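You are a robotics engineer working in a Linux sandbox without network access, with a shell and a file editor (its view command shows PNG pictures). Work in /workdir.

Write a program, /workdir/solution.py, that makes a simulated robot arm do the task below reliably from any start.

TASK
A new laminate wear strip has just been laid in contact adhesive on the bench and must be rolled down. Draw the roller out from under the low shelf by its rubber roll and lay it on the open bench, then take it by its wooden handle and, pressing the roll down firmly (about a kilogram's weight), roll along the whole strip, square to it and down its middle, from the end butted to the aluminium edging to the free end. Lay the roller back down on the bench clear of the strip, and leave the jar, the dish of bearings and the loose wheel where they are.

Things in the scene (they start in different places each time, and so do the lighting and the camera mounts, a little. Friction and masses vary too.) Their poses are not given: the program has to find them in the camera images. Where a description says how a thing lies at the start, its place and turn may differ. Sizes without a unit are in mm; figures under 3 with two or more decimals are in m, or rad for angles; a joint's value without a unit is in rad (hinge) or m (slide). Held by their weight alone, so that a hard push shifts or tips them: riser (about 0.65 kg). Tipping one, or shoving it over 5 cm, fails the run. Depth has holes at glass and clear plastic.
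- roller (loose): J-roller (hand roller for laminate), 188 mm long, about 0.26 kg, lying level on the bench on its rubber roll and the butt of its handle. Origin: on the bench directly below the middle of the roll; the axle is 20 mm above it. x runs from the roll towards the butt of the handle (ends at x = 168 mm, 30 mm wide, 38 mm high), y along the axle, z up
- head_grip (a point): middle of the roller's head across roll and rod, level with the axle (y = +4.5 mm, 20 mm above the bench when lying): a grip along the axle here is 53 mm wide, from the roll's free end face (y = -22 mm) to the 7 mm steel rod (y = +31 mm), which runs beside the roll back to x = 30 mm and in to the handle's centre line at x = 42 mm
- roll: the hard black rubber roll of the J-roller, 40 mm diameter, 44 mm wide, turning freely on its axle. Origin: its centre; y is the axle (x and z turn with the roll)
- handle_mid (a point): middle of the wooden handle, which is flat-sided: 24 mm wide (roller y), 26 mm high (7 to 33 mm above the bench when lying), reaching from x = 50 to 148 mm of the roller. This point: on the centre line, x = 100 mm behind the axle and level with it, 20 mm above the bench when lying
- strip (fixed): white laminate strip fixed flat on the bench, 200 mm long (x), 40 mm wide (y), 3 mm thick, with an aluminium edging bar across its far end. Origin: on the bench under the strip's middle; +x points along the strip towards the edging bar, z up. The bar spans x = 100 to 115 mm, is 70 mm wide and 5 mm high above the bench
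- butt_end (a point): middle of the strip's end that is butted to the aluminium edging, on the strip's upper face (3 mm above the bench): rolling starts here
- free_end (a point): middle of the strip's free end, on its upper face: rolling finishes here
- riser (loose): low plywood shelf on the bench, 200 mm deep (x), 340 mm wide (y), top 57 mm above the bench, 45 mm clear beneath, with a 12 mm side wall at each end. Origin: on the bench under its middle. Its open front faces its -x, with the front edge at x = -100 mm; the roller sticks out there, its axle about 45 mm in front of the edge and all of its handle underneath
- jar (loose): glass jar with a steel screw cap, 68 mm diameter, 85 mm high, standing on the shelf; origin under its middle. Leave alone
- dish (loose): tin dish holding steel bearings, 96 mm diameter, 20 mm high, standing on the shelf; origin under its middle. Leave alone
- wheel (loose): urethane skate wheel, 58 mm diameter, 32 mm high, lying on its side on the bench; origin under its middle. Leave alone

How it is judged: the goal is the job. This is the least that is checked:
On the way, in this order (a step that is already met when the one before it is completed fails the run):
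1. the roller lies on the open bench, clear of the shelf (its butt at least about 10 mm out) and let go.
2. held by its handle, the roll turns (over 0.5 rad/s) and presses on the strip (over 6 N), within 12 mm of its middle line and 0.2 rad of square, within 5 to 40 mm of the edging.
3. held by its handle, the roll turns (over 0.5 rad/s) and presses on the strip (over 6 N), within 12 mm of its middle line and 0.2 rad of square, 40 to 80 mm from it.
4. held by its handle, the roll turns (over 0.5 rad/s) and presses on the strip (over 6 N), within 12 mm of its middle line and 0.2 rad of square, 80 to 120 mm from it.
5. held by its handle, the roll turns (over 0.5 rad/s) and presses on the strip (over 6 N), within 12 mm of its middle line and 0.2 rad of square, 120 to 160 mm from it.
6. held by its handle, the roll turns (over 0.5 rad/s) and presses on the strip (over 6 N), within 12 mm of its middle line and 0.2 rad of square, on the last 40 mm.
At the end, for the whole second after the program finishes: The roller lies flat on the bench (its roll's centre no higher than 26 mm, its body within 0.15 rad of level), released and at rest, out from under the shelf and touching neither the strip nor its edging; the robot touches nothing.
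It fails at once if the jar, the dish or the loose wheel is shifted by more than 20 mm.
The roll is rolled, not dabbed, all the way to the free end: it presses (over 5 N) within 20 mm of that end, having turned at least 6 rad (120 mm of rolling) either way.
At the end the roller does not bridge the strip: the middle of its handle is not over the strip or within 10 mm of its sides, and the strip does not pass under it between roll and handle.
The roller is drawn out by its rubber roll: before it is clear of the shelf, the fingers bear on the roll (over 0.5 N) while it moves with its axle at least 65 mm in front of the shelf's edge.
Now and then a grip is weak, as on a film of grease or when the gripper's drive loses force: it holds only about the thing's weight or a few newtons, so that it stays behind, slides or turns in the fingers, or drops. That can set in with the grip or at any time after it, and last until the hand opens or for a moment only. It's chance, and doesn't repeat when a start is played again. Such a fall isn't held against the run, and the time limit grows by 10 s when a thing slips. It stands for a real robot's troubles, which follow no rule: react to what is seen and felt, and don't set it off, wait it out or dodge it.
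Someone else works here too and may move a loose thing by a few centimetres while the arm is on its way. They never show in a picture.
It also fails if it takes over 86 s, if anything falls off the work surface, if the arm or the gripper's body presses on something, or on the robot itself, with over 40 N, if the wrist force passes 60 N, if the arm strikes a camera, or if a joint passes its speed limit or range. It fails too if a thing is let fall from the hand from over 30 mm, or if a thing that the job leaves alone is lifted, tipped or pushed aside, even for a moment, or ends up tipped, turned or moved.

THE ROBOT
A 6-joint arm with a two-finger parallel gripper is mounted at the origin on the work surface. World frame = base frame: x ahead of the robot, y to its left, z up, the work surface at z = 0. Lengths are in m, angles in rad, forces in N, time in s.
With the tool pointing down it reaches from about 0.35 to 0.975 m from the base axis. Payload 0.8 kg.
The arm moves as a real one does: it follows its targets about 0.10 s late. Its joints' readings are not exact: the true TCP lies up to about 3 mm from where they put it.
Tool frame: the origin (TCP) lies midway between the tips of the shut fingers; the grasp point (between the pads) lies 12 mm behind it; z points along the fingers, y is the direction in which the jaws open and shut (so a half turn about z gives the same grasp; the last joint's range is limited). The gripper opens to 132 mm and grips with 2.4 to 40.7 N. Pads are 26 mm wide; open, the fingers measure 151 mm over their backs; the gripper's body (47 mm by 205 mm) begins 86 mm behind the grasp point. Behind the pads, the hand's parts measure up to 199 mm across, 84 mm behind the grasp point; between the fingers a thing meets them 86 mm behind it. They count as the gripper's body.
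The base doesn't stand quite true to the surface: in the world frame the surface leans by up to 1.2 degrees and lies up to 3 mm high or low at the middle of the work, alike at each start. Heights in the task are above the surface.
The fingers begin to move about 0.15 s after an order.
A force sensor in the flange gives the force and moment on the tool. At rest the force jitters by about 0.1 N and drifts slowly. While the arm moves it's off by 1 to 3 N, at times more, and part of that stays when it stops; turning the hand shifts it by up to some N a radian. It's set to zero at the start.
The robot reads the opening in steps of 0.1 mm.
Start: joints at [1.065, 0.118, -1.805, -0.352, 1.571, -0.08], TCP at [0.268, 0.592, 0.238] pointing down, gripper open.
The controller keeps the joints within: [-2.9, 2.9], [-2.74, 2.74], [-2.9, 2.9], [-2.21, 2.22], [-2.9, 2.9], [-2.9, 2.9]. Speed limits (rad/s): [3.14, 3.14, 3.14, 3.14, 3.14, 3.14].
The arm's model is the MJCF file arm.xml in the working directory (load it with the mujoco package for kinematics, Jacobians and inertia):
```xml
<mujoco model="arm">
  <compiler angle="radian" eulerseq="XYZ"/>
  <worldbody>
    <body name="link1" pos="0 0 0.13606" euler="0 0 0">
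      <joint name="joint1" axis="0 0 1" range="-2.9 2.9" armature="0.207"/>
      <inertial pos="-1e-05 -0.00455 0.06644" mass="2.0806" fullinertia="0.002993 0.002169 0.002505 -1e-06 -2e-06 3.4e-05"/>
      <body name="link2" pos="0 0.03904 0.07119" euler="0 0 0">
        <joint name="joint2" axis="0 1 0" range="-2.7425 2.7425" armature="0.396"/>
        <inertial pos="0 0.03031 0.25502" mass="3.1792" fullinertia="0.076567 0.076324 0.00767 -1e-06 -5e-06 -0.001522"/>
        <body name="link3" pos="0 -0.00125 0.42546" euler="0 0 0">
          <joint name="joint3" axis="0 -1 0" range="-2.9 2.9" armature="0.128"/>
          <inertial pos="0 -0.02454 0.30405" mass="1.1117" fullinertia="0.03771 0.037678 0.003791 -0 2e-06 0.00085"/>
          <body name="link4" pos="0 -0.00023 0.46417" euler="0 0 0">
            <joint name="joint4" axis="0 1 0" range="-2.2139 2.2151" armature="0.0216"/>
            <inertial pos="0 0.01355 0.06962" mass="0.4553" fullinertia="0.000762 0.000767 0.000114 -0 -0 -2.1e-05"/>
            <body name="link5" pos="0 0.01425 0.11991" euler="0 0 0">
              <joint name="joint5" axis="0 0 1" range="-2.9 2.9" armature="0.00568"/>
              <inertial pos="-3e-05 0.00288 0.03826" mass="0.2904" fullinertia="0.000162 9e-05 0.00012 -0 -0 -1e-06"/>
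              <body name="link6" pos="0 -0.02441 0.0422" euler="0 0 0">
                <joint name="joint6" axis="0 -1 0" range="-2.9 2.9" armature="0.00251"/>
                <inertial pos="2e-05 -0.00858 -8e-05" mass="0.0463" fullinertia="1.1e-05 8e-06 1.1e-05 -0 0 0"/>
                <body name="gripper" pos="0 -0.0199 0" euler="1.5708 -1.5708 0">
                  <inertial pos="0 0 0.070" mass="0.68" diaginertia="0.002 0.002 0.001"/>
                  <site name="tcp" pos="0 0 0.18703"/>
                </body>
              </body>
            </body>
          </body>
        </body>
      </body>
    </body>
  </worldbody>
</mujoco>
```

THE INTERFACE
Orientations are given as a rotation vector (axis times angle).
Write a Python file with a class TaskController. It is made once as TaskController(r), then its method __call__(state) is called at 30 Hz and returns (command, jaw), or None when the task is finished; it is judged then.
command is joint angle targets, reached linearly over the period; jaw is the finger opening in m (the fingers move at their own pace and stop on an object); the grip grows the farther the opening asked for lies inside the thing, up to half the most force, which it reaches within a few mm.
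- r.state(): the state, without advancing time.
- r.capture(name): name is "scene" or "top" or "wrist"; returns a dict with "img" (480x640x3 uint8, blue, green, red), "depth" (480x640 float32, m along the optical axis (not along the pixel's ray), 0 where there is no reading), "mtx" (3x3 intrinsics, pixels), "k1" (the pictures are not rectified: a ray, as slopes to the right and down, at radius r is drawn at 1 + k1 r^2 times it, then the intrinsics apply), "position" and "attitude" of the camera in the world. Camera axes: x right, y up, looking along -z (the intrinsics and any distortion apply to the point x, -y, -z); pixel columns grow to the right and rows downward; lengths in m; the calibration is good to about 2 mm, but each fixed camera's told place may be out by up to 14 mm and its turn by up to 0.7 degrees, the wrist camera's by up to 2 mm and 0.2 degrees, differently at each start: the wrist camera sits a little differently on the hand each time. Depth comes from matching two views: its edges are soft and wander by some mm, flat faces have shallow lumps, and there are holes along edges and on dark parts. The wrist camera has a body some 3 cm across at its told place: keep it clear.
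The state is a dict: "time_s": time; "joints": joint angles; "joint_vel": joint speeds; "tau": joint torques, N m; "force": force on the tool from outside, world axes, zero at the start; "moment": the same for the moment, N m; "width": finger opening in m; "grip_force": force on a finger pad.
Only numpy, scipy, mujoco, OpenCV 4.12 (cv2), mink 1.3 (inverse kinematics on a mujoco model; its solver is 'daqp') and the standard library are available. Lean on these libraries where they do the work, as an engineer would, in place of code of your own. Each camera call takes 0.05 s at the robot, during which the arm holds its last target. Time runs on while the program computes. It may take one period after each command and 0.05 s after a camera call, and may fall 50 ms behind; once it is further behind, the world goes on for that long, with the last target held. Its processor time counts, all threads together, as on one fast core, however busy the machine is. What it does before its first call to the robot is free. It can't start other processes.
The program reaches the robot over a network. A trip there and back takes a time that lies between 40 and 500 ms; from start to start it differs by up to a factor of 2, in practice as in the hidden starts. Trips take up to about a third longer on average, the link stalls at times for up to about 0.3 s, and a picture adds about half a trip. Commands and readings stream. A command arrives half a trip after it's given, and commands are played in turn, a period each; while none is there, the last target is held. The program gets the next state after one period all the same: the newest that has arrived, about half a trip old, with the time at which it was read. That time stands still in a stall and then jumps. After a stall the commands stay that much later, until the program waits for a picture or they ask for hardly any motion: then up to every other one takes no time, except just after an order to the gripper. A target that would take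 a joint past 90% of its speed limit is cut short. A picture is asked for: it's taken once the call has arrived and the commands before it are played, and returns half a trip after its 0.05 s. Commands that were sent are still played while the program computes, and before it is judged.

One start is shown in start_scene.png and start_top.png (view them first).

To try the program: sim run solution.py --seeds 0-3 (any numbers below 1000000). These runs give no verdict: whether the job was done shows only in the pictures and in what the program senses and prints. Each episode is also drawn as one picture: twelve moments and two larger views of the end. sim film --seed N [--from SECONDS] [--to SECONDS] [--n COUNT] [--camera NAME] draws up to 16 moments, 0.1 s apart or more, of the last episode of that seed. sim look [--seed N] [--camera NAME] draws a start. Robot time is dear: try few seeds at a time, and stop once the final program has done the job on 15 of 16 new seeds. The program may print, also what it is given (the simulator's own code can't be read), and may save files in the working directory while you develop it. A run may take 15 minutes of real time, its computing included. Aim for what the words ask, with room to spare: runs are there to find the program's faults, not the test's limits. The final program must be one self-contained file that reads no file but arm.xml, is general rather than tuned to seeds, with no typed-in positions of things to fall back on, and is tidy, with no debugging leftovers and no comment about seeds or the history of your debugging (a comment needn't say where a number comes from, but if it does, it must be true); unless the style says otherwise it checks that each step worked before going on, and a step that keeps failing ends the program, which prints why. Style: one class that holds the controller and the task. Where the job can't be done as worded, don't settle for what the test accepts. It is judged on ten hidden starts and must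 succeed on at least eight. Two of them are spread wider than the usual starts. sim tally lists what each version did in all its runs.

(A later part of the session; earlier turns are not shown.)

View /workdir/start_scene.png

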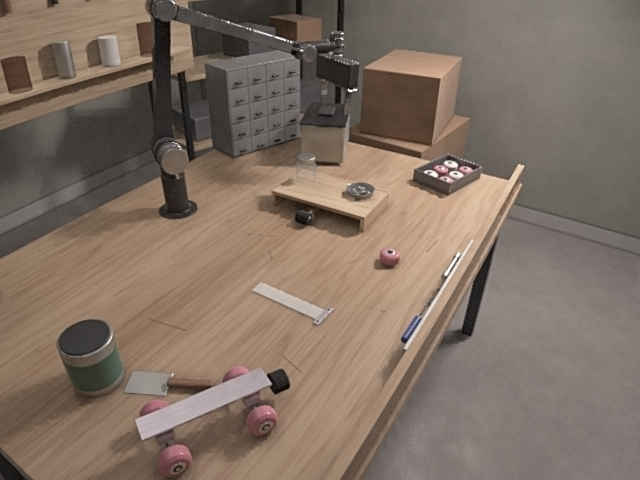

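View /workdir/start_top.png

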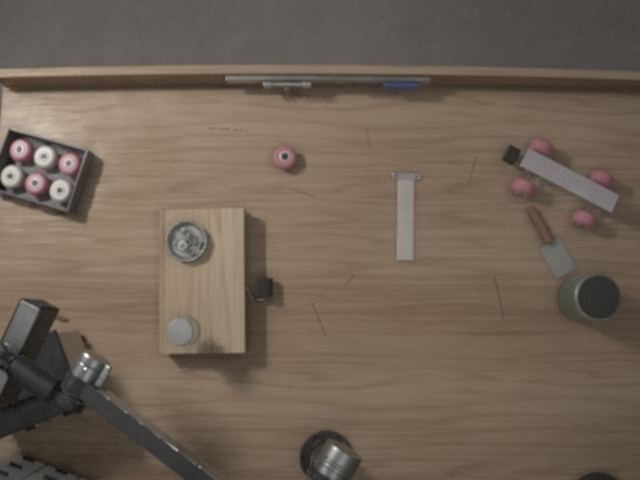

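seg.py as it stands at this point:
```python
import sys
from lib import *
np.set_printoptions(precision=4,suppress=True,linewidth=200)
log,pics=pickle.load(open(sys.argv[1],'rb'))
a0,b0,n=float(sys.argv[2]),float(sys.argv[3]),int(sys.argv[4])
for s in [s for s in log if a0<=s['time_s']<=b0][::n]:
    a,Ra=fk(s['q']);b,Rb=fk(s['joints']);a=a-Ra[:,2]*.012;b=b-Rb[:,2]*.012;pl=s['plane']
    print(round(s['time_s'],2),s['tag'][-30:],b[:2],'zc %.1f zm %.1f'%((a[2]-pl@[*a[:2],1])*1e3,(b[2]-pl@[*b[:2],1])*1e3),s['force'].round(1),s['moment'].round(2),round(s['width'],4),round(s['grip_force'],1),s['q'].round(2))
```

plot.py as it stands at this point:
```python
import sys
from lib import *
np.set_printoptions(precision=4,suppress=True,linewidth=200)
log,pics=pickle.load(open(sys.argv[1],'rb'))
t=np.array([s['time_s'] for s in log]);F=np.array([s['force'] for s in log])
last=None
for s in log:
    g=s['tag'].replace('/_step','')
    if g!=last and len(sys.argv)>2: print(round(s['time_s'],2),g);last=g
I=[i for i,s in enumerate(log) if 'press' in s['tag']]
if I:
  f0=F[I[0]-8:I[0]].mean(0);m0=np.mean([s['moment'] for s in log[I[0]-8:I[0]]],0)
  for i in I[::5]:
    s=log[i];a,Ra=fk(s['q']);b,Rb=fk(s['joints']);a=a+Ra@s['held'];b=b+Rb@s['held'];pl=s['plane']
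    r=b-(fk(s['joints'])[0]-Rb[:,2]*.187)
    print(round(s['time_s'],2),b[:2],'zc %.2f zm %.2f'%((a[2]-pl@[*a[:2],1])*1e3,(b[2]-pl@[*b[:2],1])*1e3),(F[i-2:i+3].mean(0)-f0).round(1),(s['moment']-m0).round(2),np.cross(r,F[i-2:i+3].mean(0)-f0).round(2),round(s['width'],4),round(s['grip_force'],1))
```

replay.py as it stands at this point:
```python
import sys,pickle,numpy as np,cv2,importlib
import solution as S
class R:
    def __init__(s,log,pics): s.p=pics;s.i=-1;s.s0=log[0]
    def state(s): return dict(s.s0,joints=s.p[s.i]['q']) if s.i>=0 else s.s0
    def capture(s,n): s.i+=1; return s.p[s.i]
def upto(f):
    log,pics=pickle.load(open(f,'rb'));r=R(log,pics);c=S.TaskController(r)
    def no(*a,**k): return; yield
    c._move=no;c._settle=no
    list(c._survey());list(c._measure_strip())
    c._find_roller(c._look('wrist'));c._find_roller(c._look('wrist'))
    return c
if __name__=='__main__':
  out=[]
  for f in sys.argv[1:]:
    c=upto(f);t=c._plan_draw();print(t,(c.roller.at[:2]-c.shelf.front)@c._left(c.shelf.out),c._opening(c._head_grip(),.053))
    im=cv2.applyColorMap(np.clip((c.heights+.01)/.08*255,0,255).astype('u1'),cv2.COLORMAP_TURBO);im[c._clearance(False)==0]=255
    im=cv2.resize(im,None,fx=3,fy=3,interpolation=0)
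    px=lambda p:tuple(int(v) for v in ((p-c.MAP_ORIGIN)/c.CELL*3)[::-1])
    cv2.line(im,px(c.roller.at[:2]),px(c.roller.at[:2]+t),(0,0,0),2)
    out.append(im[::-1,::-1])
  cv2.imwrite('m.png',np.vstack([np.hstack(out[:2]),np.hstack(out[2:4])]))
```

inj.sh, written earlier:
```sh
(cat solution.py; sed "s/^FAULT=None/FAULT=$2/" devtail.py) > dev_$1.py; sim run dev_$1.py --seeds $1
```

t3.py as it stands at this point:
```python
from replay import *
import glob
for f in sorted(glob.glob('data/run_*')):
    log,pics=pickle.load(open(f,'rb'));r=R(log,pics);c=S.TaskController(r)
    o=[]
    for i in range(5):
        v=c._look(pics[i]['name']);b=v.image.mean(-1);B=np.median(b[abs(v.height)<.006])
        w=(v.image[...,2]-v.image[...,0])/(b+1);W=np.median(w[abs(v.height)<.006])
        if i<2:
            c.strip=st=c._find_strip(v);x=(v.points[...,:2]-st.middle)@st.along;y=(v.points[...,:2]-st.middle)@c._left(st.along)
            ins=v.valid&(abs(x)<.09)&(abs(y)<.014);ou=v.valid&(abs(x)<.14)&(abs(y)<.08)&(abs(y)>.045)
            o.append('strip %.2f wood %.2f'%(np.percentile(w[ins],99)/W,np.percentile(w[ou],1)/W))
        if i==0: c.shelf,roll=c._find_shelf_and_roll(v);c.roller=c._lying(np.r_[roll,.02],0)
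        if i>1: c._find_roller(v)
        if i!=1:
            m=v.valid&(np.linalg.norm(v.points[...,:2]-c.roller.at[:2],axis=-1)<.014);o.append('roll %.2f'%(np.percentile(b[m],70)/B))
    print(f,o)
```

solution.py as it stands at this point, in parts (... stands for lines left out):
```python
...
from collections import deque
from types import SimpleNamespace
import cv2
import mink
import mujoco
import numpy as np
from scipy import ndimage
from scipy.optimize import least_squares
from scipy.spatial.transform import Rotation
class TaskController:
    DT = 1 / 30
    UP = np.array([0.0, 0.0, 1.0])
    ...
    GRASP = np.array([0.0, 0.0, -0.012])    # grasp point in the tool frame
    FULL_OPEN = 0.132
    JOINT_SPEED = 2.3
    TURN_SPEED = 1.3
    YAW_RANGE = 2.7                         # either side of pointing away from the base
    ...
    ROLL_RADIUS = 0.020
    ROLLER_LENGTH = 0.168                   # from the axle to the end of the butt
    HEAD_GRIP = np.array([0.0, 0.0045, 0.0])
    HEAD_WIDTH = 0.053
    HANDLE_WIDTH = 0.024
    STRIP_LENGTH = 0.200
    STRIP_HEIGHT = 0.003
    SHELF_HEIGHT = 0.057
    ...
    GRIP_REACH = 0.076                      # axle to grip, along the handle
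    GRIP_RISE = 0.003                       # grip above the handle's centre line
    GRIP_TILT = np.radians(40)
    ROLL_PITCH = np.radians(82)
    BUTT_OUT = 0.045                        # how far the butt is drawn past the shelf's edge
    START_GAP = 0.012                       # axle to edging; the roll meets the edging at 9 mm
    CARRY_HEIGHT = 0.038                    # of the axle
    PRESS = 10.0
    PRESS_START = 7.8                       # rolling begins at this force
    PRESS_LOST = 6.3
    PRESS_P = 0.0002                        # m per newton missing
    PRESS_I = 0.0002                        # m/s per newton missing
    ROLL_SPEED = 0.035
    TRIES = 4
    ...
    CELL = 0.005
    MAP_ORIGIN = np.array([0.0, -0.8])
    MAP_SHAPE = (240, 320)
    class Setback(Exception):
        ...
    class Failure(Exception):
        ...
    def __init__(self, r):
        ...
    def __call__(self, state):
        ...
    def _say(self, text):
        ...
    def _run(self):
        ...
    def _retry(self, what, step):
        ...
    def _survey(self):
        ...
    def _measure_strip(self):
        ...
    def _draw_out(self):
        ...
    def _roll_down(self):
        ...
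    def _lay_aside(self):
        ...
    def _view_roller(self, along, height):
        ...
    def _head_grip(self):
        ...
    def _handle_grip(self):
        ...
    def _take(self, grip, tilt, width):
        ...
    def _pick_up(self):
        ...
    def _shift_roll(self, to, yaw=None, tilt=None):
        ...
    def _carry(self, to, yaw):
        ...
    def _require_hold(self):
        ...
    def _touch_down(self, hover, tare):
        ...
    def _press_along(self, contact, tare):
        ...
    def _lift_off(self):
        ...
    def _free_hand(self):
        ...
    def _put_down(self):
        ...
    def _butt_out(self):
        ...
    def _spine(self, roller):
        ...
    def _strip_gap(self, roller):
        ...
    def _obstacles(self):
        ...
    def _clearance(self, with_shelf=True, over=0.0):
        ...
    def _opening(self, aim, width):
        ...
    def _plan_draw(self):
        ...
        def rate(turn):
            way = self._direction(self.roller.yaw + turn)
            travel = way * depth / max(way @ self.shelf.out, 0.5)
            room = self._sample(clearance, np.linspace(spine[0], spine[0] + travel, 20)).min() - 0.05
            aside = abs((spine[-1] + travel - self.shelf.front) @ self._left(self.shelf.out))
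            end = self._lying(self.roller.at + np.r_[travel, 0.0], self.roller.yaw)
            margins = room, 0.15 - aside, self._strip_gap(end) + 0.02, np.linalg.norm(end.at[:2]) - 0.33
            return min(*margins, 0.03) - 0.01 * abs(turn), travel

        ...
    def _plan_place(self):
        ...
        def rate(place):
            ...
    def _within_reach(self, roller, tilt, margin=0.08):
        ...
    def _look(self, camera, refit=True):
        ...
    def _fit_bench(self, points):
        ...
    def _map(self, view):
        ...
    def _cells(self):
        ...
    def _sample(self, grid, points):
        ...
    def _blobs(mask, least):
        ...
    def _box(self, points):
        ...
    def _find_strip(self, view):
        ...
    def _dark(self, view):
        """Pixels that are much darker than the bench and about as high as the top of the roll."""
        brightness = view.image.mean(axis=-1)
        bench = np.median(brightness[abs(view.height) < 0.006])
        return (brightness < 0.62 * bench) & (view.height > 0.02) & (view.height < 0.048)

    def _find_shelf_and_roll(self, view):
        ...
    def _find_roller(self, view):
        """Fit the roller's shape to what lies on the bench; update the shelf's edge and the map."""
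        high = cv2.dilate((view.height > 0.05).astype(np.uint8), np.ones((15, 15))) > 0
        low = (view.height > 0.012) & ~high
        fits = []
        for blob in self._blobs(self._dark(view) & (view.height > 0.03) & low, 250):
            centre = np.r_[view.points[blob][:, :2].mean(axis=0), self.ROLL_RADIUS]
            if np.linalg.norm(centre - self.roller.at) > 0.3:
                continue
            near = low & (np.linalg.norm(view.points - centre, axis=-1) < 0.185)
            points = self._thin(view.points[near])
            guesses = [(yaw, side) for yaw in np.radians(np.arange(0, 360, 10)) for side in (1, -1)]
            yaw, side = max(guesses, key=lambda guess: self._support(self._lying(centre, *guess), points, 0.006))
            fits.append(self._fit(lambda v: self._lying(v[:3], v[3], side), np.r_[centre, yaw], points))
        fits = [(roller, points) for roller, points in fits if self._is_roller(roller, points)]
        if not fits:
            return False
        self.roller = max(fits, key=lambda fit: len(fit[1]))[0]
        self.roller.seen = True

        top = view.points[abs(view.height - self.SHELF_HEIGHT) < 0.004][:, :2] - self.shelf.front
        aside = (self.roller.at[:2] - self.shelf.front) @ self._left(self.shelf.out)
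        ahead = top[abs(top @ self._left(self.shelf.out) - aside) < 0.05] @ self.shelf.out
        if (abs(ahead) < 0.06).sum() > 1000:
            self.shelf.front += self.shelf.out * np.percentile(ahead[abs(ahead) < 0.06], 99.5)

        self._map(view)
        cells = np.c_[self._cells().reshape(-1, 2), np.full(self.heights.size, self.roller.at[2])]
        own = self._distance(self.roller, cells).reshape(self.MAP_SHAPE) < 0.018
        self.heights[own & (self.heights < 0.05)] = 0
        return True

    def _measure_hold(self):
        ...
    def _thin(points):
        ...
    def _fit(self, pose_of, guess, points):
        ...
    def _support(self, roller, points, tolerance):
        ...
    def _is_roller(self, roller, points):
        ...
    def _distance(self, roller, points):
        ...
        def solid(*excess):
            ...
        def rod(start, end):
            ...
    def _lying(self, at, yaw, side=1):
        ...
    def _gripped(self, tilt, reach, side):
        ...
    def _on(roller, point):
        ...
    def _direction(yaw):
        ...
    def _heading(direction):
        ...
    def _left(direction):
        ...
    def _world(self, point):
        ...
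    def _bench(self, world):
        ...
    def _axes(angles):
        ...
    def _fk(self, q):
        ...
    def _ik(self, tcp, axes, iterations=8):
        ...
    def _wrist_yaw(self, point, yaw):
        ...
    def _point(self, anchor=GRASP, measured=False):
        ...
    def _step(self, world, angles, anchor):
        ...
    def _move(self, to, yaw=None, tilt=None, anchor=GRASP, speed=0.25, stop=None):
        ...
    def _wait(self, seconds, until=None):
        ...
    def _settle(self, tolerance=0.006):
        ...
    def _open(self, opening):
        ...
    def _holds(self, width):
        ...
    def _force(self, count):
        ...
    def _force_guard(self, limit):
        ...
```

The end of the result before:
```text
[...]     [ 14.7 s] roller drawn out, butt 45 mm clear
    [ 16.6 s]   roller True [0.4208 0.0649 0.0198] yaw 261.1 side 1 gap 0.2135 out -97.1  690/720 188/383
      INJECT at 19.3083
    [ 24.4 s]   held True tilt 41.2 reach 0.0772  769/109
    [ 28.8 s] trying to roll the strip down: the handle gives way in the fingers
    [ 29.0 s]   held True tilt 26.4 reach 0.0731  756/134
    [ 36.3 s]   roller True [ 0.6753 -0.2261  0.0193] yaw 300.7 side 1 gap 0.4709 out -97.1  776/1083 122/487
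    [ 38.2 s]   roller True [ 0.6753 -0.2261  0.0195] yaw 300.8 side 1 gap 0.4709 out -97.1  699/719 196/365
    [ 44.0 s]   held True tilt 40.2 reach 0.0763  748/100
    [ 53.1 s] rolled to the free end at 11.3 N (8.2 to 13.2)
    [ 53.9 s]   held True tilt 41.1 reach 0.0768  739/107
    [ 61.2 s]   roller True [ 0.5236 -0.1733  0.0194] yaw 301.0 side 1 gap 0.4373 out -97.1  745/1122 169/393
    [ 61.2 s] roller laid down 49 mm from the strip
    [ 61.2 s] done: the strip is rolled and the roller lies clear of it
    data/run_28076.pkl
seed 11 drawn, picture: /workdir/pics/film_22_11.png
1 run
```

```bash
cd /workdir; python seg.py data/run_76132.pkl 18.2 20.2 2 | cut -c1-135; python plot.py data/run_76132.pkl | cut -c1-70,110-| awk 'NR%3==0'; sim film --seed 10 --from 18 --to 21 --n 6 --camera wrist
```

```text
18.21 roll_down/_pick_up/_take/_wait [0.5263 0.0865] zc 22.6 zm 22.8 [ 5.1 -1.2  0.4] [ 0.36  0.06 -0.09] 0.065 0.0 [ 0.33  0.34 -2.22 
18.27 roll_down/_pick_up/_take/_wait [0.5263 0.0865] zc 22.6 zm 22.8 [ 4.5 -1.5  0.4] [ 0.36  0.05 -0.1 ] 0.0516 0.0 [ 0.33  0.34 -2.22
18.33 roll_down/_pick_up/_take/_wait [0.5262 0.0865] zc 22.6 zm 22.8 [ 4.7 -1.1  0.2] [ 0.37  0.05 -0.1 ] 0.0396 0.0 [ 0.33  0.34 -2.22
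18.41 roll_down/_pick_up/_take/_wait [0.5259 0.0865] zc 22.6 zm 22.6 [ 3.9 -0.   0.7] [ 0.25  0.31 -0.33] 0.0241 1.0 [ 0.33  0.34 -2.22
18.48 roll_down/_pick_up/_take/_wait [0.526  0.0865] zc 22.6 zm 22.6 [ 4.  -0.9  0.9] [ 0.3   0.19 -0.24] 0.024 20.3 [ 0.33  0.34 -2.22
18.53 roll_down/_pick_up/_take/_wait [0.526  0.0865] zc 22.6 zm 22.6 [ 4.2 -1.4  0.6] [ 0.3   0.16 -0.2 ] 0.024 20.3 [ 0.33  0.34 -2.22
18.6 roll_down/_pick_up/_take/_wait [0.526  0.0865] zc 22.6 zm 22.6 [ 3.9 -1.   0.1] [ 0.28  0.19 -0.22] 0.024 20.3 [ 0.33  0.34 -2.22 
18.67 ick_up/_shift_roll/_move/_step [0.526  0.0865] zc 24.4 zm 22.6 [ 3.8 -1.2  0.7] [ 0.31  0.18 -0.2 ] 0.024 8.8 [ 0.33  0.34 -2.22 
18.73 ick_up/_shift_roll/_move/_step [0.526  0.0865] zc 29.0 zm 22.6 [ 3.9 -1.2  0.6] [ 0.32  0.16 -0.18] 0.024 8.2 [ 0.33  0.33 -2.22 
18.8 ick_up/_shift_roll/_move/_step [0.526  0.0865] zc 34.6 zm 22.6 [ 4.1 -1.5  0.4] [ 0.32  0.17 -0.19] 0.024 8.2 [ 0.33  0.31 -2.21 -
18.88 ick_up/_shift_roll/_move/_step [0.5253 0.0864] zc 39.2 zm 22.8 [ 6.3  0.  -1. ] [ 0.53 -0.13  0.08] 0.024 8.2 [ 0.33  0.3  -2.21 
18.93 ick_up/_shift_roll/_move/_step [0.524  0.0855] zc 41.0 zm 25.4 [ 4.2 -1.4 -1.3] [ 0.42 -0.07 -0.03] 0.024 8.2 [ 0.33  0.3  -2.21 
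19.01 l_down/_shift_roll/_move/_step [0.5241 0.0849] zc 41.4 zm 31.4 [ 4.8 -1.6 -0.9] [ 0.4   0.1  -0.15] 0.024 8.2 [ 0.32  0.29 -2.21 
19.06 l_down/_shift_roll/_move/_step [0.5242 0.0844] zc 42.6 zm 34.8 [ 4.1 -0.3 -0.3] [ 0.38  0.1  -0.18] 0.024 8.2 [ 0.32  0.29 -2.22 
19.14 l_down/_shift_roll/_move/_step [0.5242 0.0839] zc 44.5 zm 37.8 [ 4.2 -0.9 -1.5] [ 0.39  0.07 -0.16] 0.0238 8.2 [ 0.31  0.28 -2.22
19.21 l_down/_shift_roll/_move/_step [0.5243 0.0842] zc 47.2 zm 39.2 [ 3.7 -1.4 -1.2] [ 0.36  0.14 -0.2 ] 0.0238 8.2 [ 0.3   0.26 -2.22
19.27 l_down/_shift_roll/_move/_step [0.5249 0.0852] zc 50.6 zm 41.3 [ 4.2 -0.4 -1.2] [ 0.38  0.18 -0.25] 0.0238 8.2 [ 0.28  0.25 -2.23
19.34 l_down/_shift_roll/_move/_step [0.526  0.0857] zc 54.5 zm 44.8 [ 3.5 -1.1 -0.6] [ 0.32  0.13 -0.17] 0.0235 8.2 [ 0.27  0.23 -2.24
19.41 l_down/_shift_roll/_move/_step [0.5265 0.0862] zc 59.0 zm 48.5 [ 3.9 -0.8 -0. ] [ 0.27  0.09 -0.12] 0.0213 7.1 [ 0.24  0.2  -2.24
19.48 _free_hand/_open/_wait [0.527  0.0881] zc 59.0 zm 52.6 [ 5.3 -0.2  1.2] [ 0.4   0.07 -0.09] 0.0054 0.0 [ 0.24  0.2  -2.24 -0.8   
19.53 _free_hand/_open/_wait [0.527  0.0879] zc 59.0 zm 56.4 [ 3.3 -0.1  0.5] [ 0.32  0.09 -0.1 ] 0.0016 0.0 [ 0.24  0.2  -2.24 -0.8   
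19.6 _free_hand/_open/_wait [0.5292 0.0822] zc 59.0 zm 61.4 [ 4.6 -0.5  0.9] [ 0.18  0.05 -0.12] 0.0004 0.0 [ 0.24  0.2  -2.24 -0.8   1
19.67 _free_hand/_open/_wait [0.5308 0.0758] zc 59.0 zm 63.6 [ 5.7 -3.1  0.4] [ 0.   -0.03 -0.07] 0.0012 0.0 [ 0.24  0.2  -2.24 -0.8   
19.74 _free_hand/_open/_wait [0.5268 0.0844] zc 59.0 zm 58.8 [ 4.1  2.2 -2.2] [ 0.56  0.12 -0.12] 0.0116 0.0 [ 0.24  0.2  -2.24 -0.8   
19.8 _free_hand/_open/_wait [0.5257 0.0847] zc 59.0 zm 59.2 [ 2.9 -1.7  0.9] [ 0.18  0.13 -0.12] 0.0228 0.0 [ 0.24  0.2  -2.24 -0.8   1
19.87 _free_hand/_open/_wait [0.5261 0.0873] zc 59.0 zm 59.7 [ 4.6 -0.7  1. ] [ 0.23  0.07 -0.08] 0.0362 0.0 [ 0.24  0.2  -2.24 -0.8   
19.93 _free_hand/_open/_wait [0.5265 0.0859] zc 59.0 zm 59.6 [ 5.4 -1.4 -0.3] [ 0.22 -0.02 -0.06] 0.0481 0.0 [ 0.24  0.2  -2.24 -0.8   
20.01 ck_up/_view_roller/_move/_step [0.5266 0.0839] zc 59.5 zm 59.4 [ 4.7 -1.8 -0.4] [ 0.24  0.02 -0.07] 0.0571 0.0 [ 0.24  0.2  -2.24
20.07 ck_up/_view_roller/_move/_step [0.527  0.0822] zc 62.4 zm 59.8 [ 4.6 -0.4 -0.3] [ 0.18  0.04 -0.12] 0.0584 0.0 [ 0.24  0.2  -2.24
20.14 ck_up/_view_roller/_move/_step [0.527  0.0807] zc 66.6 zm 59.6 [ 4.8 -0.5 -0.4] [ 0.18  0.07 -0.1 ] 0.0589 0.0 [ 0.24  0.19 -2.24
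20.19 ck_up/_view_roller/_move/_step [0.5267 0.0808] zc 69.6 zm 59.4 [ 5.3 -1.  -0.2] [ 0.31  0.08 -0.11] 0.059 0.0 [ 0.24  0.18 -2.24 
33.27 [ 0.5644 -0.3368] zc 18.09 zm 20.38 [-0.5  0.4  4.7] [ 0.29  0.5
33.79 [ 0.5644 -0.3368] zc 19.89 zm 20.27 [0.1 0.3 9. ] [ 0.45  1.06 -
34.29 [ 0.5508 -0.3335] zc 20.62 zm 20.36 [ 0.9 -0.4 10.6] [0.38 1.13 
34.78 [ 0.534  -0.3297] zc 20.59 zm 20.45 [ 1.5 -0.3 10. ] [ 0.35  1.1
35.29 [ 0.5164 -0.3258] zc 20.69 zm 20.55 [ 1.1 -0.4  9.8] [0.37 1.11 
35.77 [ 0.4998 -0.3221] zc 20.66 zm 20.63 [ 1.1 -0.5  9.5] [0.34 1.08 
36.28 [ 0.4823 -0.3182] zc 20.80 zm 20.72 [ 0.9 -0.4  9.8] [0.31 1.02 
36.78 [ 0.4647 -0.3146] zc 20.82 zm 20.71 [ 1.5 -0.7  9.5] [0.36 1.06 
37.29 [ 0.4472 -0.3106] zc 20.82 zm 20.80 [ 0.9 -0.2  9.6] [0.34 1.05 
37.78 [ 0.4303 -0.3068] zc 20.64 zm 20.90 [ 1.1 -0.1  9.1] [ 0.31  1.0
38.28 [ 0.4141 -0.3032] zc 20.73 zm 20.97 [ 1.2 -0.3  9.1] [ 0.34  1.0
38.79 [ 0.3965 -0.2992] zc 20.56 zm 21.08 [ 1.  -0.4  8.6] [0.34 1.02 
39.29 [ 0.3822 -0.296 ] zc 20.66 zm 21.13 [ 0.5 -0.   8.9] [ 0.37  1.0
picture: /workdir/pics/part_3_10.png
```

```bash
cd /workdir; python - <<'E'
s=open('solution.py').read()
def rep(a,b):
    global s
    assert s.count(a)==1,(s.count(a),a)
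    s=s.replace(a,b)
rep("0.62 * bench","0.7 * bench")
rep('''        if not fits:
            return False
''','''        if not fits:
            self.roller.seen = False
            return False
''')
open('solution.py','w').write(s)
E
bash inj.sh 12 "('_carry',0.9,0.9,0.0243)"; bash inj.sh 13 "('_lay_aside',0.3,0.8,0.0243)"
```

```bash
cd /workdir; sed -n 1,330p solution.py
```

```text
seed 12: ran (60.33 s, 1.54 s of it while the program computed)
  peaks (forces smoothed over 0.04 s; joint_speed as a share of its limit): {'wrist_N': 10.08, 'joint_speed': 0.8}
  printed:
    [  0.0 s]   strip [ 0.572  -0.1252] -13.2 [ 0.0033  0.0006 -0.0019]
    [  3.1 s]   strip [ 0.5743 -0.1357] -12.9 [-0.0034 -0.0036  0.0042]
    [  5.4 s]   roller True [0.5349 0.2204 0.0194] yaw 261.8 side 1 gap 0.0426 out -98.2  668/159
    [  6.5 s]   roller True [0.5344 0.2204 0.0196] yaw 261.3 side 1 gap 0.0419 out -98.2  726/197
    [ 14.9 s]   roller True [0.5101 0.0514 0.0195] yaw 261.6 side 1 gap 0.2126 out -98.2  727/1106 137/488
    [ 14.9 s] roller drawn out, butt 45 mm clear
    [ 16.9 s]   roller True [0.5094 0.0519 0.0199] yaw 261.8 side 1 gap 0.2122 out -98.2  710/710 186/412
      INJECT at 22.208299999999998
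    [ 24.3 s]   held True tilt 63.9 reach 0.0954  468/139
    [ 24.3 s] trying to roll the strip down: the handle has shifted in the fingers
    [ 25.8 s]   held True tilt 63.9 reach 0.0955  464/132
    [ 34.2 s]   roller True [ 0.6318 -0.2548  0.0195] yaw 27.9 side 1 gap 0.4982 out -98.2  774/1164 162/409 167/783
    [ 36.0 s]   roller True [ 0.6304 -0.255   0.0196] yaw 28.2 side 1 gap 0.4986 out -98.2  700/720 193/392
    [ 42.0 s]   held True tilt 40.0 reach 0.0761  749/116
    [ 51.3 s] rolled to the free end at 11.3 N (8.3 to 12.9)
    [ 51.9 s]   held True tilt 40.8 reach 0.0771  774/107
    [ 58.7 s]   roller True [ 0.4642 -0.2275  0.0195] yaw 26.9 side 1 gap 0.4952 out -98.2  737/1115 170/455
    [ 58.7 s] roller laid down 49 mm from the strip
    [ 58.7 s] done: the strip is rolled and the roller lies clear of it
    data/run_54926.pkl
seed 12 drawn, picture: /workdir/pics/film_23_12.png
1 run
seed 13: ran (52.38 s, 1.35 s of it while the program computed)
  peaks (forces smoothed over 0.04 s; joint_speed as a share of its limit): {'wrist_N': 9.94, 'joint_speed': 0.64}
  printed:
    [  0.0 s]   strip [ 0.5892 -0.1161] -9.5 [ 0.0051 -0.0038  0.0114]
    [  3.2 s]   strip [ 0.5796 -0.1271] -9.5 [-0.0018 -0.0074  0.0057]
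    [  5.7 s]   roller True [0.4137 0.3104 0.0193] yaw 263.7 side 1 gap 0.0421 out -101.3  694/151
    [  6.9 s]   roller True [0.4139 0.3102 0.0193] yaw 262.6 side 1 gap 0.0418 out -101.3  722/207 32/381
    [ 14.5 s]   roller True [0.3906 0.14   0.0191] yaw 262.8 side 1 gap 0.2133 out -101.3  729/1084 138/734
    [ 14.5 s] roller drawn out, butt 45 mm clear
    [ 16.0 s]   roller True [0.39   0.1412 0.0195] yaw 262.4 side 1 gap 0.2122 out -101.3  719/673 160/308
    [ 23.5 s]   held True tilt 40.9 reach 0.0767  771/106
    [ 33.1 s] rolled to the free end at 11.6 N (8.2 to 13.5)
      INJECT at 33.9
    [ 33.9 s]   held True tilt 41.3 reach 0.0768  751/110
    [ 40.9 s]   roller True [ 0.5011 -0.2095  0.0193] yaw 30.3 side 1 gap 0.5344 out -101.3  760/1150 148/768
    [ 40.9 s] trying to lay the roller aside: it lies too near the strip
    [ 42.6 s]   roller True [ 0.4999 -0.2105  0.0194] yaw 30.2 side 1 gap 0.5356 out -101.3  726/697 193/410
    [ 45.7 s]   held True tilt 41.7 reach 0.0758  784/113
    [ 50.7 s]   roller True [ 0.515  -0.2333  0.0193] yaw 30.7 side 1 gap 0.5550 out -101.3  758/1094 165/769
    [ 50.7 s] roller laid down 50 mm from the strip
    [ 50.7 s] done: the strip is rolled and the roller lies clear of it
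    data/run_43765.pkl
seed 13 drawn, picture: /workdir/pics/film_24_13.png
1 run
```

```text
"""Draw a J-roller out from under a shelf, roll a laminate strip down with it, and lay it aside.

The top camera gives the rough layout and the wrist camera the poses that the hand acts on.
Points are in bench coordinates unless said otherwise: world x and y, and height above the bench.
The hand's yaw is the heading of its camera side; a positive tilt swings the fingertips that way.
Steps that take time are generators, which yield once per control period.
"""
from collections import deque
from types import SimpleNamespace

import cv2
import mink
import mujoco
import numpy as np
from scipy import ndimage
from scipy.optimize import least_squares
from scipy.spatial.transform import Rotation


class TaskController:
    DT = 1 / 30
    UP = np.array([0.0, 0.0, 1.0])

    # Robot
    GRASP = np.array([0.0, 0.0, -0.012])    # grasp point in the tool frame
    FULL_OPEN = 0.132
    JOINT_SPEED = 2.3
    TURN_SPEED = 1.3
    YAW_RANGE = 2.7                         # either side of pointing away from the base

    # Things. The roller's frame is centred in the roll, with x towards the butt.
    ROLL_RADIUS = 0.020
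    ROLLER_LENGTH = 0.168                   # from the axle to the end of the butt
    HEAD_GRIP = np.array([0.0, 0.0045, 0.0])
    HEAD_WIDTH = 0.053
    HANDLE_WIDTH = 0.024
    STRIP_LENGTH = 0.200
    STRIP_HEIGHT = 0.003
    SHELF_HEIGHT = 0.057

    # Technique. A steep handle keeps the pressing force from twisting it between the pads.
    GRIP_REACH = 0.076                      # axle to grip, along the handle
    GRIP_RISE = 0.003                       # grip above the handle's centre line
    GRIP_TILT = np.radians(40)
    ROLL_PITCH = np.radians(82)
    BUTT_OUT = 0.045                        # how far the butt is drawn past the shelf's edge
    START_GAP = 0.012                       # axle to edging; the roll meets the edging at 9 mm
    CARRY_HEIGHT = 0.038                    # of the axle
    PRESS = 10.0
    PRESS_START = 7.8                       # rolling begins at this force
    PRESS_LOST = 6.3
    PRESS_P = 0.0002                        # m per newton missing
    PRESS_I = 0.0002                        # m/s per newton missing
    ROLL_SPEED = 0.035
    TRIES = 4

    # Height map
    CELL = 0.005
    MAP_ORIGIN = np.array([0.0, -0.8])
    MAP_SHAPE = (240, 320)

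    class Setback(Exception):
        """A step did not work and may be tried again."""

    class Failure(Exception):
        """The job cannot go on."""

    def __init__(self, r):
        model = mujoco.MjModel.from_xml_path("arm.xml")
        self.arm = mink.Configuration(model)
        self.tcp_task = mink.FrameTask("tcp", "site", position_cost=1.0, orientation_cost=0.3)
        self.joint_limits = [mink.ConfigurationLimit(model)]

        self.r = r
        self.state = r.state()
        self.forces = deque([self.state["force"]], maxlen=8)
        self.fresh = True                   # whether the state is newer than the last one
        self.q = np.array(self.state["joints"])
        self.jaw = self.FULL_OPEN
        self.tcp, axes = self._fk(self.q)   # commanded TCP, world frame
        self.angles = np.array([np.arctan2(axes[1, 0], axes[0, 0]), 0.0, 0.0, 0.0])

        self.rays = {}
        self.plane = np.zeros(3)            # bench in the world: z = plane @ (x, y, 1)
        self.lean = np.zeros(2)
        self.heights = np.zeros(self.MAP_SHAPE)
        self.shelf = self.strip = self.roller = self.held = None
        self.job = self._run()

    def __call__(self, state):
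        self.fresh = state["time_s"] > self.state["time_s"]
        self.state = state
        if self.fresh:
            self.forces.append(state["force"])
        try:
            next(self.job)
        except StopIteration:
            return None
        return self.q.copy(), self.jaw

    def _say(self, text):
        print(f"[{self.state['time_s']:5.1f} s] {text}")

    # ------------------------------------------------------------------ the task

    def _run(self):
        try:
            yield from self._retry("find the shelf, roll and strip", self._survey)
            yield from self._retry("measure the strip", self._measure_strip)
            yield from self._retry("draw the roller out", self._draw_out)
            yield from self._retry("roll the strip down", self._roll_down)
            yield from self._retry("lay the roller aside", self._lay_aside)
            self._say("done: the strip is rolled and the roller lies clear of it")
        except self.Failure as failure:
            self._say(f"giving up: {failure}")

    def _retry(self, what, step):
        for _ in range(self.TRIES):
            try:
                yield from step()
                return
            except self.Setback as setback:
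                self._say(f"trying to {what}: {setback}")
                yield from self._free_hand()
        raise self.Failure(f"could not {what} in {self.TRIES} tries")

    def _survey(self):
        """Get the rough layout from the top camera."""
        yield
        view = self._look("top")
        self.strip = self._find_strip(view)
        self.shelf, roll = self._find_shelf_and_roll(view)
        self.roller = self._lying(np.r_[roll, self.ROLL_RADIUS], self._heading(self.shelf.out))
        self._map(view)
        self.heights[(np.linalg.norm(self._cells() - roll, axis=-1) < 0.05) & (self.heights < 0.05)] = 0

    def _measure_strip(self):
        """Measure the strip from close by, and shift the rough layout to agree with it."""
        rough = self.strip
        yield from self._move(self._point() + 0.025 * self.UP)
        yield from self._move(np.r_[rough.middle + 0.02 * rough.along, 0.22],
                              self._heading(rough.along), 0.0, speed=0.6)
        yield from self._settle()
        view = self._look("wrist")
        self.strip = self._find_strip(view)
        self.lean = self.plane[:2]
        shift = self.strip.middle - rough.middle
        self.shelf.front += shift
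        self.roller.at[:2] += shift
        self.heights = ndimage.shift(self.heights, shift / self.CELL, order=0)
        self._map(view)

    def _draw_out(self):
        """Take the roller by its head, draw it clear of the shelf and let it go."""
        yield from self._view_roller(0.0, 0.14)
        if self._butt_out() < self.BUTT_OUT / 2:
            yield from self._take(self._head_grip, 0.0, self.HEAD_WIDTH)
            travel = self._plan_draw()
            start = self._point()
            yield from self._move(start + 0.002 * self.UP)
            pushed = self._force_guard(15.0)
            lost = yield from self._move(start + np.r_[travel, 0.002], speed=0.13,
                                         stop=lambda: pushed() or not self._holds(self.HEAD_WIDTH))
            self.roller.at[:2] += (self._point() - start)[:2] * (0.5 if lost else 1.0)
            yield from self._move(np.r_[self._point()[:2], start[2]])
            yield from self._settle(0.002)
            yield from self._open(self.HEAD_WIDTH + 0.025)
            if lost:
                raise self.Setback("the roller slipped or caught")
            yield from self._view_roller(self.GRIP_REACH, 0.14)
            if self._butt_out() < self.BUTT_OUT / 2:
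                raise self.Setback("the butt is not clear of the shelf")
        self._say(f"roller drawn out, butt {self._butt_out() * 1e3:.0f} mm clear")

    def _roll_down(self):
        """Take the roller by its handle and roll the strip from the edging to the free end."""
        yield from self._pick_up()
        if self.held.tilt < self.GRIP_TILT:
            raise self.Setback("the roller lay too awkwardly for the rolling grip")
        start = self.strip.middle + (self.STRIP_LENGTH / 2 - self.START_GAP) * self.strip.along
        yaw = self._heading(self.strip.along)
        yield from self._shift_roll(self._point(self.held.at), tilt=self.GRIP_TILT - self.ROLL_PITCH)
        yield from self._carry(start, yaw)
        yield from self._settle()
        if not self._measure_hold():
            raise self.Setback("the roll is not seen in the hand")
        if abs(self.held.tilt - self.GRIP_TILT) > 0.2 or not 0.062 < self.held.reach < 0.110:
            raise self.Setback("the handle has shifted in the fingers")
        self.plane = self.strip.plane
        hover = np.r_[start, self.STRIP_HEIGHT + self.ROLL_RADIUS + 0.008]
        yield from self._move(hover, yaw, self.held.tilt - self.ROLL_PITCH, self.held.at)
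        yield from self._settle(0.002)
        yield from self._wait(0.25)
        tare = self._force(8)[2]
        try:
            contact = yield from self._touch_down(hover, tare)
            yield from self._press_along(contact, tare)
        except self.Setback:
            yield from self._lift_off()
            raise
        yield from self._lift_off()

    def _lay_aside(self):
        """Lay the roller down clear of the strip and check how it lies."""
        if self.held is None and self._strip_gap(self.roller) < 0.03:
            yield from self._pick_up()
        yield from self._free_hand()
        yield from self._view_roller(self.GRIP_REACH, 0.16)
        gap = self._strip_gap(self.roller)
        if gap < 0.03:
            raise self.Setback("it lies too near the strip")
        self._say(f"roller laid down {gap * 1e3:.0f} mm from the strip")

    # ------------------------------------------------------------------ handling the roller

    def _view_roller(self, along, height):
        """Find the lying roller from above the point that is `along` behind its axle."""
        if self._point()[2] < 0.07:
            yield from self._move(np.r_[self._point()[:2], 0.07])
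        for view_height in (height, 0.30):
            over = self._on(self.roller, [along, 0.0, 0.0])[:2]
            self.jaw = self.FULL_OPEN
            yield from self._move(np.r_[over, view_height], self.roller.yaw, 0.0, speed=0.5)
            yield from self._settle()
            if self._find_roller(self._look("wrist")):
                return
        raise self.Setback("no roller is seen lying flat")

    def _head_grip(self):
        """The grip across roll and rod, brought forward if the shelf is too near for the fingers."""
        gap = (self.roller.at[:2] - self.shelf.front) @ self.shelf.out
        return self._on(self.roller, self.HEAD_GRIP - [np.clip(0.022 - gap, 0.0, 0.012), 0.0, 0.0])

    def _handle_grip(self):
        return self._on(self.roller, [self.GRIP_REACH, 0.0, 0.0]) + self.GRIP_RISE * self.UP

    def _take(self, grip, tilt, width):
        """Hover over a grip until the roller is seen to be where expected, then go down and grip."""
        for _ in range(self.TRIES):
            aim = grip()
            self.jaw = self._opening(aim, width)
            yield from self._move(np.r_[aim[:2], 0.072], self.roller.yaw, tilt)
            yield from self._settle()
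            if not self._find_roller(self._look("wrist")):
                raise self.Setback("the roller is not where it was seen")
            if np.linalg.norm((grip() - aim)[:2]) < 0.008:
                break
        else:
            raise self.Setback("the roller does not lie still")
        aim = grip()
        if (yield from self._move(aim, self.roller.yaw, tilt, speed=0.065, stop=self._force_guard(8.0))):
            reached = self._point(measured=True)[2]
            if reached > aim[2] + 0.004:
                yield from self._move(np.r_[aim[:2], 0.072])
                raise self.Setback("the fingers met something on the way down")
            yield from self._move(np.r_[aim[:2], reached + 0.002])
        yield from self._settle(0.002)
        self.jaw = 0.0
        yield from self._wait(1.5, lambda: self.state["grip_force"] > 10 or self.state["width"] < width / 2)
        yield from self._wait(0.2)
        if not self._holds(width):
            found = self.state["width"]
            yield from self._open(max(found, width) + 0.025)
            raise self.Setback(f"the fingers closed to {found * 1e3:.0f} mm, not {width * 1e3:.0f} mm")

    def _pick_up(self):
        """Grip the handle, as near the rolling grip as the arm can, and lift the roller a little."""
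        if not self.roller.seen:
            yield from self._view_roller(self.GRIP_REACH, 0.14)
        tilts = self.GRIP_TILT * np.array([1.0, 0.5, 0.0, -0.5])
        tilt = next((tilt for tilt in tilts if self._within_reach(self.roller, tilt)), None)
        if tilt is None:
            raise self.Failure("the roller's handle is out of reach")
        yield from self._take(self._handle_grip, tilt, self.HANDLE_WIDTH)
        self.roller.seen = False
        self.held = self._gripped(tilt, self.GRIP_REACH, self.roller.side)
        yield from self._shift_roll(np.r_[self._point(self.held.at)[:2], self.CARRY_HEIGHT])

    def _shift_roll(self, to, yaw=None, tilt=None):
        """Move the held roller so that its roll's centre goes straight to a point."""
        yield from self._move(to, yaw, tilt, self.held.at, stop=self._require_hold)

    def _carry(self, to, yaw):
        """Carry the roll to above a place, no higher than what lies on the way demands."""
        start = self._point(self.held.at)
        path = np.linspace(start[:2], to, 30)
        height = self.CARRY_HEIGHT + self._sample(ndimage.maximum_filter(self._obstacles(), 21), path).max()
        if height > start[2] + 0.005:
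            yield from self._shift_roll(np.r_[start[:2], height])
        yield from self._shift_roll(np.r_[to, height], yaw)

    def _require_hold(self):
        """If the roller has left the fingers, note where to look for it and break off."""
        if not self._holds(self.HANDLE_WIDTH):
            at = np.r_[self._point(self.held.at, measured=True)[:2], self.ROLL_RADIUS]
            self.roller, self.held = self._lying(at, self.angles[0]), None
            raise self.Setback("the roller has left the fingers")

    def _touch_down(self, hover, tare):
        """Lower the roll until it is felt to touch the strip; return where its centre then is."""
        for depth in np.arange(0.0, 0.02, 0.008 * self.DT):
            self._require_hold()
            if self._force(3)[2] - tare > 2.0:
                return np.r_[hover[:2], self._point(self.held.at, measured=True)[2]]
            yield from self._step(self._world(hover - depth * self.UP), self.angles, self.held.at)
        raise self.Setback("the roll does not bear on the strip")

    def _press_along(self, contact, tare):
        """Press the roll on the strip under force control and roll it to the free end.

        Where the force is lost, it goes back and presses again to make up the missed stretch.
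        """
        length = self.STRIP_LENGTH - self.START_GAP
        way = np.r_[-self.strip.along, 0.0]
        done = goal = speed = integral = 0.0
        readings = []
        began = last_firm = self.state["time_s"]
        while (self._point(self.held.at, measured=True) - contact) @ way < length - 0.008 or done < length:
            self._require_hold()
            now, force = self.state["time_s"], self._force(5)[2] - tare
            sunk = contact[2] - self._point(self.held.at, measured=True)[2]
            rolling = goal == length
            if rolling and force < self.PRESS_LOST:
                self._say(f"force lost {done * 1e3:.0f} mm along; pressing again")
                goal = max(0.0, done - 0.025)
            elif rolling:
                last_firm = now
                readings.append(force)
            elif abs(done - goal) < 0.001 and force > self.PRESS_START:
                goal, integral = length, sunk
```

```bash
cd /workdir; python - <<'E'
s=open('solution.py').read()
def rep(a,b):
    global s
    assert s.count(a)==1,(s.count(a),a)
    s=s.replace(a,b)
rep("self._strip_gap(self.roller) < 0.03:","self._strip_gap(self.roller) < self.STRIP_GAP:")
rep("if gap < 0.03:","if gap < self.STRIP_GAP:")
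rep("    CARRY_HEIGHT =","    STRIP_GAP = 0.015                       # least gap between the laid-down roller and the strip\n    CARRY_HEIGHT =")
rep("    YAW_RANGE =","    NEAR_REACH = 0.36                       # least distance from the base with the tool down\n    YAW_RANGE =")
rep("""            self.jaw = self.FULL_OPEN
            yield from self._move(np.r_[over""","""            over *= max(self.NEAR_REACH / np.linalg.norm(over), 1.0)
            self.jaw = self.FULL_OPEN
            yield from self._move(np.r_[over""")
rep("""            margins = room, 0.15 - aside, self._strip_gap(end) + 0.02, np.linalg.norm(end.at[:2]) - 0.33
            return min(*margins, 0.03) - 0.01 * abs(turn), travel
""","""            reach = np.linalg.norm(end.at[:2]) - self.NEAR_REACH
            return min(room - 0.03, 0.12 - aside, self._strip_gap(end) - 0.01, reach, 0.0) - 0.01 * abs(turn), travel
""")
rep("""        self.angles = np.array([np.arctan2(axes[1, 0], axes[0, 0]), 0.0, 0.0, 0.0])
""","""        self.angles = np.array([self._heading(axes[:, 0]), 0.0, 0.0, 0.0])    # see _axes
""")
rep("""        self.shelf = self.strip = self.roller = self.held = None
""","""        self.shelf = self.strip = None
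        self.roller = None                  # as it lies on the bench
        self.held = None                    # the roller in the tool frame, while gripped by its handle
""")
open('solution.py','w').write(s)
E
cat > t4.py <<'E'
from replay import *
import glob
for f in sorted(glob.glob('data/run_*')):
    log,pics=pickle.load(open(f,'rb'));r=R(log,pics);c=S.TaskController(r)
    c._look('top');st=c._find_strip(c._look('wrist'))
    t0=[s['time_s'] for s in log if 'touch_down' in s['tag'] or 'press' in s['tag']][0]
    r.i=max(i for i,p in enumerate(pics) if p['t']<t0)-1
    v=c._look('wrist');w=(v.image[...,2]-v.image[...,0])/(v.image.mean(-1)+1);W=np.median(w[abs(v.height)<.006])
    x=(v.points[...,:2]-st.middle)@st.along;y=(v.points[...,:2]-st.middle)@c._left(st.along)
    m=(w<.6*W)&(abs(v.height-.003)<.004)&(abs(y)<.05)
    bar=m&(x>.09)&(abs(y)>.025);b=m&(x>.1)
    near=m&(x>0.02)&(x<.08)
    roll=(v.height>.035)&(v.height<.065)&(abs(x-.088)<.024)&(abs(v.in_tool[...,1])<.04)&(v.in_tool[...,0]>.07)
    mid=lambda a:np.mean(np.percentile(a,[.5,99.5]))*1e3
    print(f,'bar y %.1f x0 %.1f'%(mid(y[b]),np.percentile(x[bar],2)*1e3),'roll y %.1f'%(mid(y[roll]) if roll.any() else np.nan), 'tool y axis',round(float(np.degrees(np.arcsin(c._fk(pics[r.i]['q'])[1][:2,1]@st.along))),2))
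E
python t4.py; python -m pyflakes solution.py 2>/dev/null; awk 'length>120' solution.py
```

```bash
cd /workdir; sim run solution.py --seeds 100-107
```

```text
data/run_19345.pkl bar y 0.7 x0 97.3 roll y 3.2 tool y axis -0.14
data/run_28076.pkl bar y 0.5 x0 98.3 roll y 1.1 tool y axis -0.12
data/run_37210.pkl bar y 0.2 x0 101.8 roll y 2.1 tool y axis -0.13
data/run_43765.pkl bar y -0.4 x0 97.2 roll y 1.1 tool y axis -0.18
data/run_44988.pkl bar y 0.1 x0 99.1 roll y -1.6 tool y axis -0.26
data/run_54926.pkl bar y -0.6 x0 98.8 roll y -3.5 tool y axis -0.18
data/run_557.pkl bar y 0.1 x0 97.4 roll y 0.3 tool y axis -0.21
data/run_56161.pkl bar y 0.3 x0 97.5 roll y 3.8 tool y axis -0.22
data/run_59935.pkl bar y 0.1 x0 99.2 roll y 1.1 tool y axis -0.15
data/run_65943.pkl bar y -0.1 x0 97.4 roll y -2.6 tool y axis -0.26
data/run_7171.pkl bar y 0.2 x0 98.5 roll y 2.1 tool y axis -0.17
data/run_76132.pkl bar y -0.1 x0 97.2 roll y 2.5 tool y axis -0.17
data/run_86898.pkl bar y -0.0 x0 97.2 roll y 1.8 tool y axis -0.25
```

```text
seed 100: ran (40.22 s, 0.99 s of it while the program computed)
  peaks (forces smoothed over 0.04 s; joint_speed as a share of its limit): {'wrist_N': 10.41, 'joint_speed': 0.59}
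  printed:
    [ 14.1 s] roller drawn out, butt 45 mm clear
    [ 31.0 s] rolled to the free end at 11.0 N (8.2 to 12.9)
    [ 38.6 s] roller laid down 49 mm from the strip
    [ 38.6 s] done: the strip is rolled and the roller lies clear of it
seed 101: ran (41.38 s, 0.96 s of it while the program computed)
  peaks (forces smoothed over 0.04 s; joint_speed as a share of its limit): {'wrist_N': 9.79, 'joint_speed': 0.64}
  printed:
    [ 14.5 s] roller drawn out, butt 45 mm clear
    [ 32.2 s] rolled to the free end at 10.8 N (8.1 to 12.3)
    [ 39.8 s] roller laid down 50 mm from the strip
    [ 39.8 s] done: the strip is rolled and the roller lies clear of it
seed 102: ran (41.96 s, 0.93 s of it while the program computed)
  peaks (forces smoothed over 0.04 s; joint_speed as a share of its limit): {'wrist_N': 10.73, 'joint_speed': 0.69}
  printed:
    [ 14.8 s] roller drawn out, butt 46 mm clear
    [ 32.6 s] rolled to the free end at 11.1 N (7.9 to 13.1)
    [ 40.3 s] roller laid down 50 mm from the strip
    [ 40.3 s] done: the strip is rolled and the roller lies clear of it
seed 103: ran (43.79 s, 0.84 s of it while the program computed)
  peaks (forces smoothed over 0.04 s; joint_speed as a share of its limit): {'wrist_N': 9.61, 'joint_speed': 0.58}
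  printed:
    [ 15.2 s] roller drawn out, butt 46 mm clear
    [ 34.2 s] rolled to the free end at 10.4 N (8.1 to 11.7)
    [ 42.2 s] roller laid down 50 mm from the strip
    [ 42.2 s] done: the strip is rolled and the roller lies clear of it
seed 104: ran (40.63 s, 0.72 s of it while the program computed)
  peaks (forces smoothed over 0.04 s; joint_speed as a share of its limit): {'wrist_N': 9.76, 'joint_speed': 0.68}
  printed:
    [ 13.7 s] roller drawn out, butt 45 mm clear
    [ 31.5 s] rolled to the free end at 10.8 N (8.1 to 12.5)
    [ 39.1 s] roller laid down 50 mm from the strip
    [ 39.1 s] done: the strip is rolled and the roller lies clear of it
seed 105: ran (41.96 s, 0.84 s of it while the program computed)
  peaks (forces smoothed over 0.04 s; joint_speed as a share of its limit): {'wrist_N': 10.28, 'joint_speed': 0.65}
  printed:
    [ 14.7 s] roller drawn out, butt 44 mm clear
    [ 32.3 s] rolled to the free end at 10.9 N (8.1 to 12.3)
    [ 40.4 s] roller laid down 50 mm from the strip
    [ 40.4 s] done: the strip is rolled and the roller lies clear of it
seed 106: ran (43.11 s, 0.82 s of it while the program computed)
  peaks (forces smoothed over 0.04 s; joint_speed as a share of its limit): {'wrist_N': 9.3, 'joint_speed': 0.69}
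  printed:
    [ 15.1 s] roller drawn out, butt 45 mm clear
    [ 33.7 s] rolled to the free end at 10.0 N (7.9 to 11.4)
    [ 41.5 s] roller laid down 47 mm from the strip
    [ 41.5 s] done: the strip is rolled and the roller lies clear of it
seed 107: ran (41.97 s, 0.82 s of it while the program computed)
  peaks (forces smoothed over 0.04 s; joint_speed as a share of its limit): {'wrist_N': 8.8, 'joint_speed': 0.78}
  printed:
    [ 14.5 s] roller drawn out, butt 46 mm clear
    [ 32.2 s] rolled to the free end at 10.2 N (7.8 to 11.5)
    [ 40.4 s] roller laid down 51 mm from the strip
    [ 40.4 s] done: the strip is rolled and the roller lies clear of it
seed 100 drawn, picture: /workdir/pics/film_32_100.png
seed 101 drawn, picture: /workdir/pics/film_32_101.png
seed 102 drawn, picture: /workdir/pics/film_32_102.png
seed 103 drawn, picture: /workdir/pics/film_32_103.png
seed 104 drawn, picture: /workdir/pics/film_32_104.png
seed 105 drawn, picture: /workdir/pics/film_32_105.png
seed 106 drawn, picture: /workdir/pics/film_32_106.png
seed 107 drawn, picture: /workdir/pics/film_32_107.png
8 run
```

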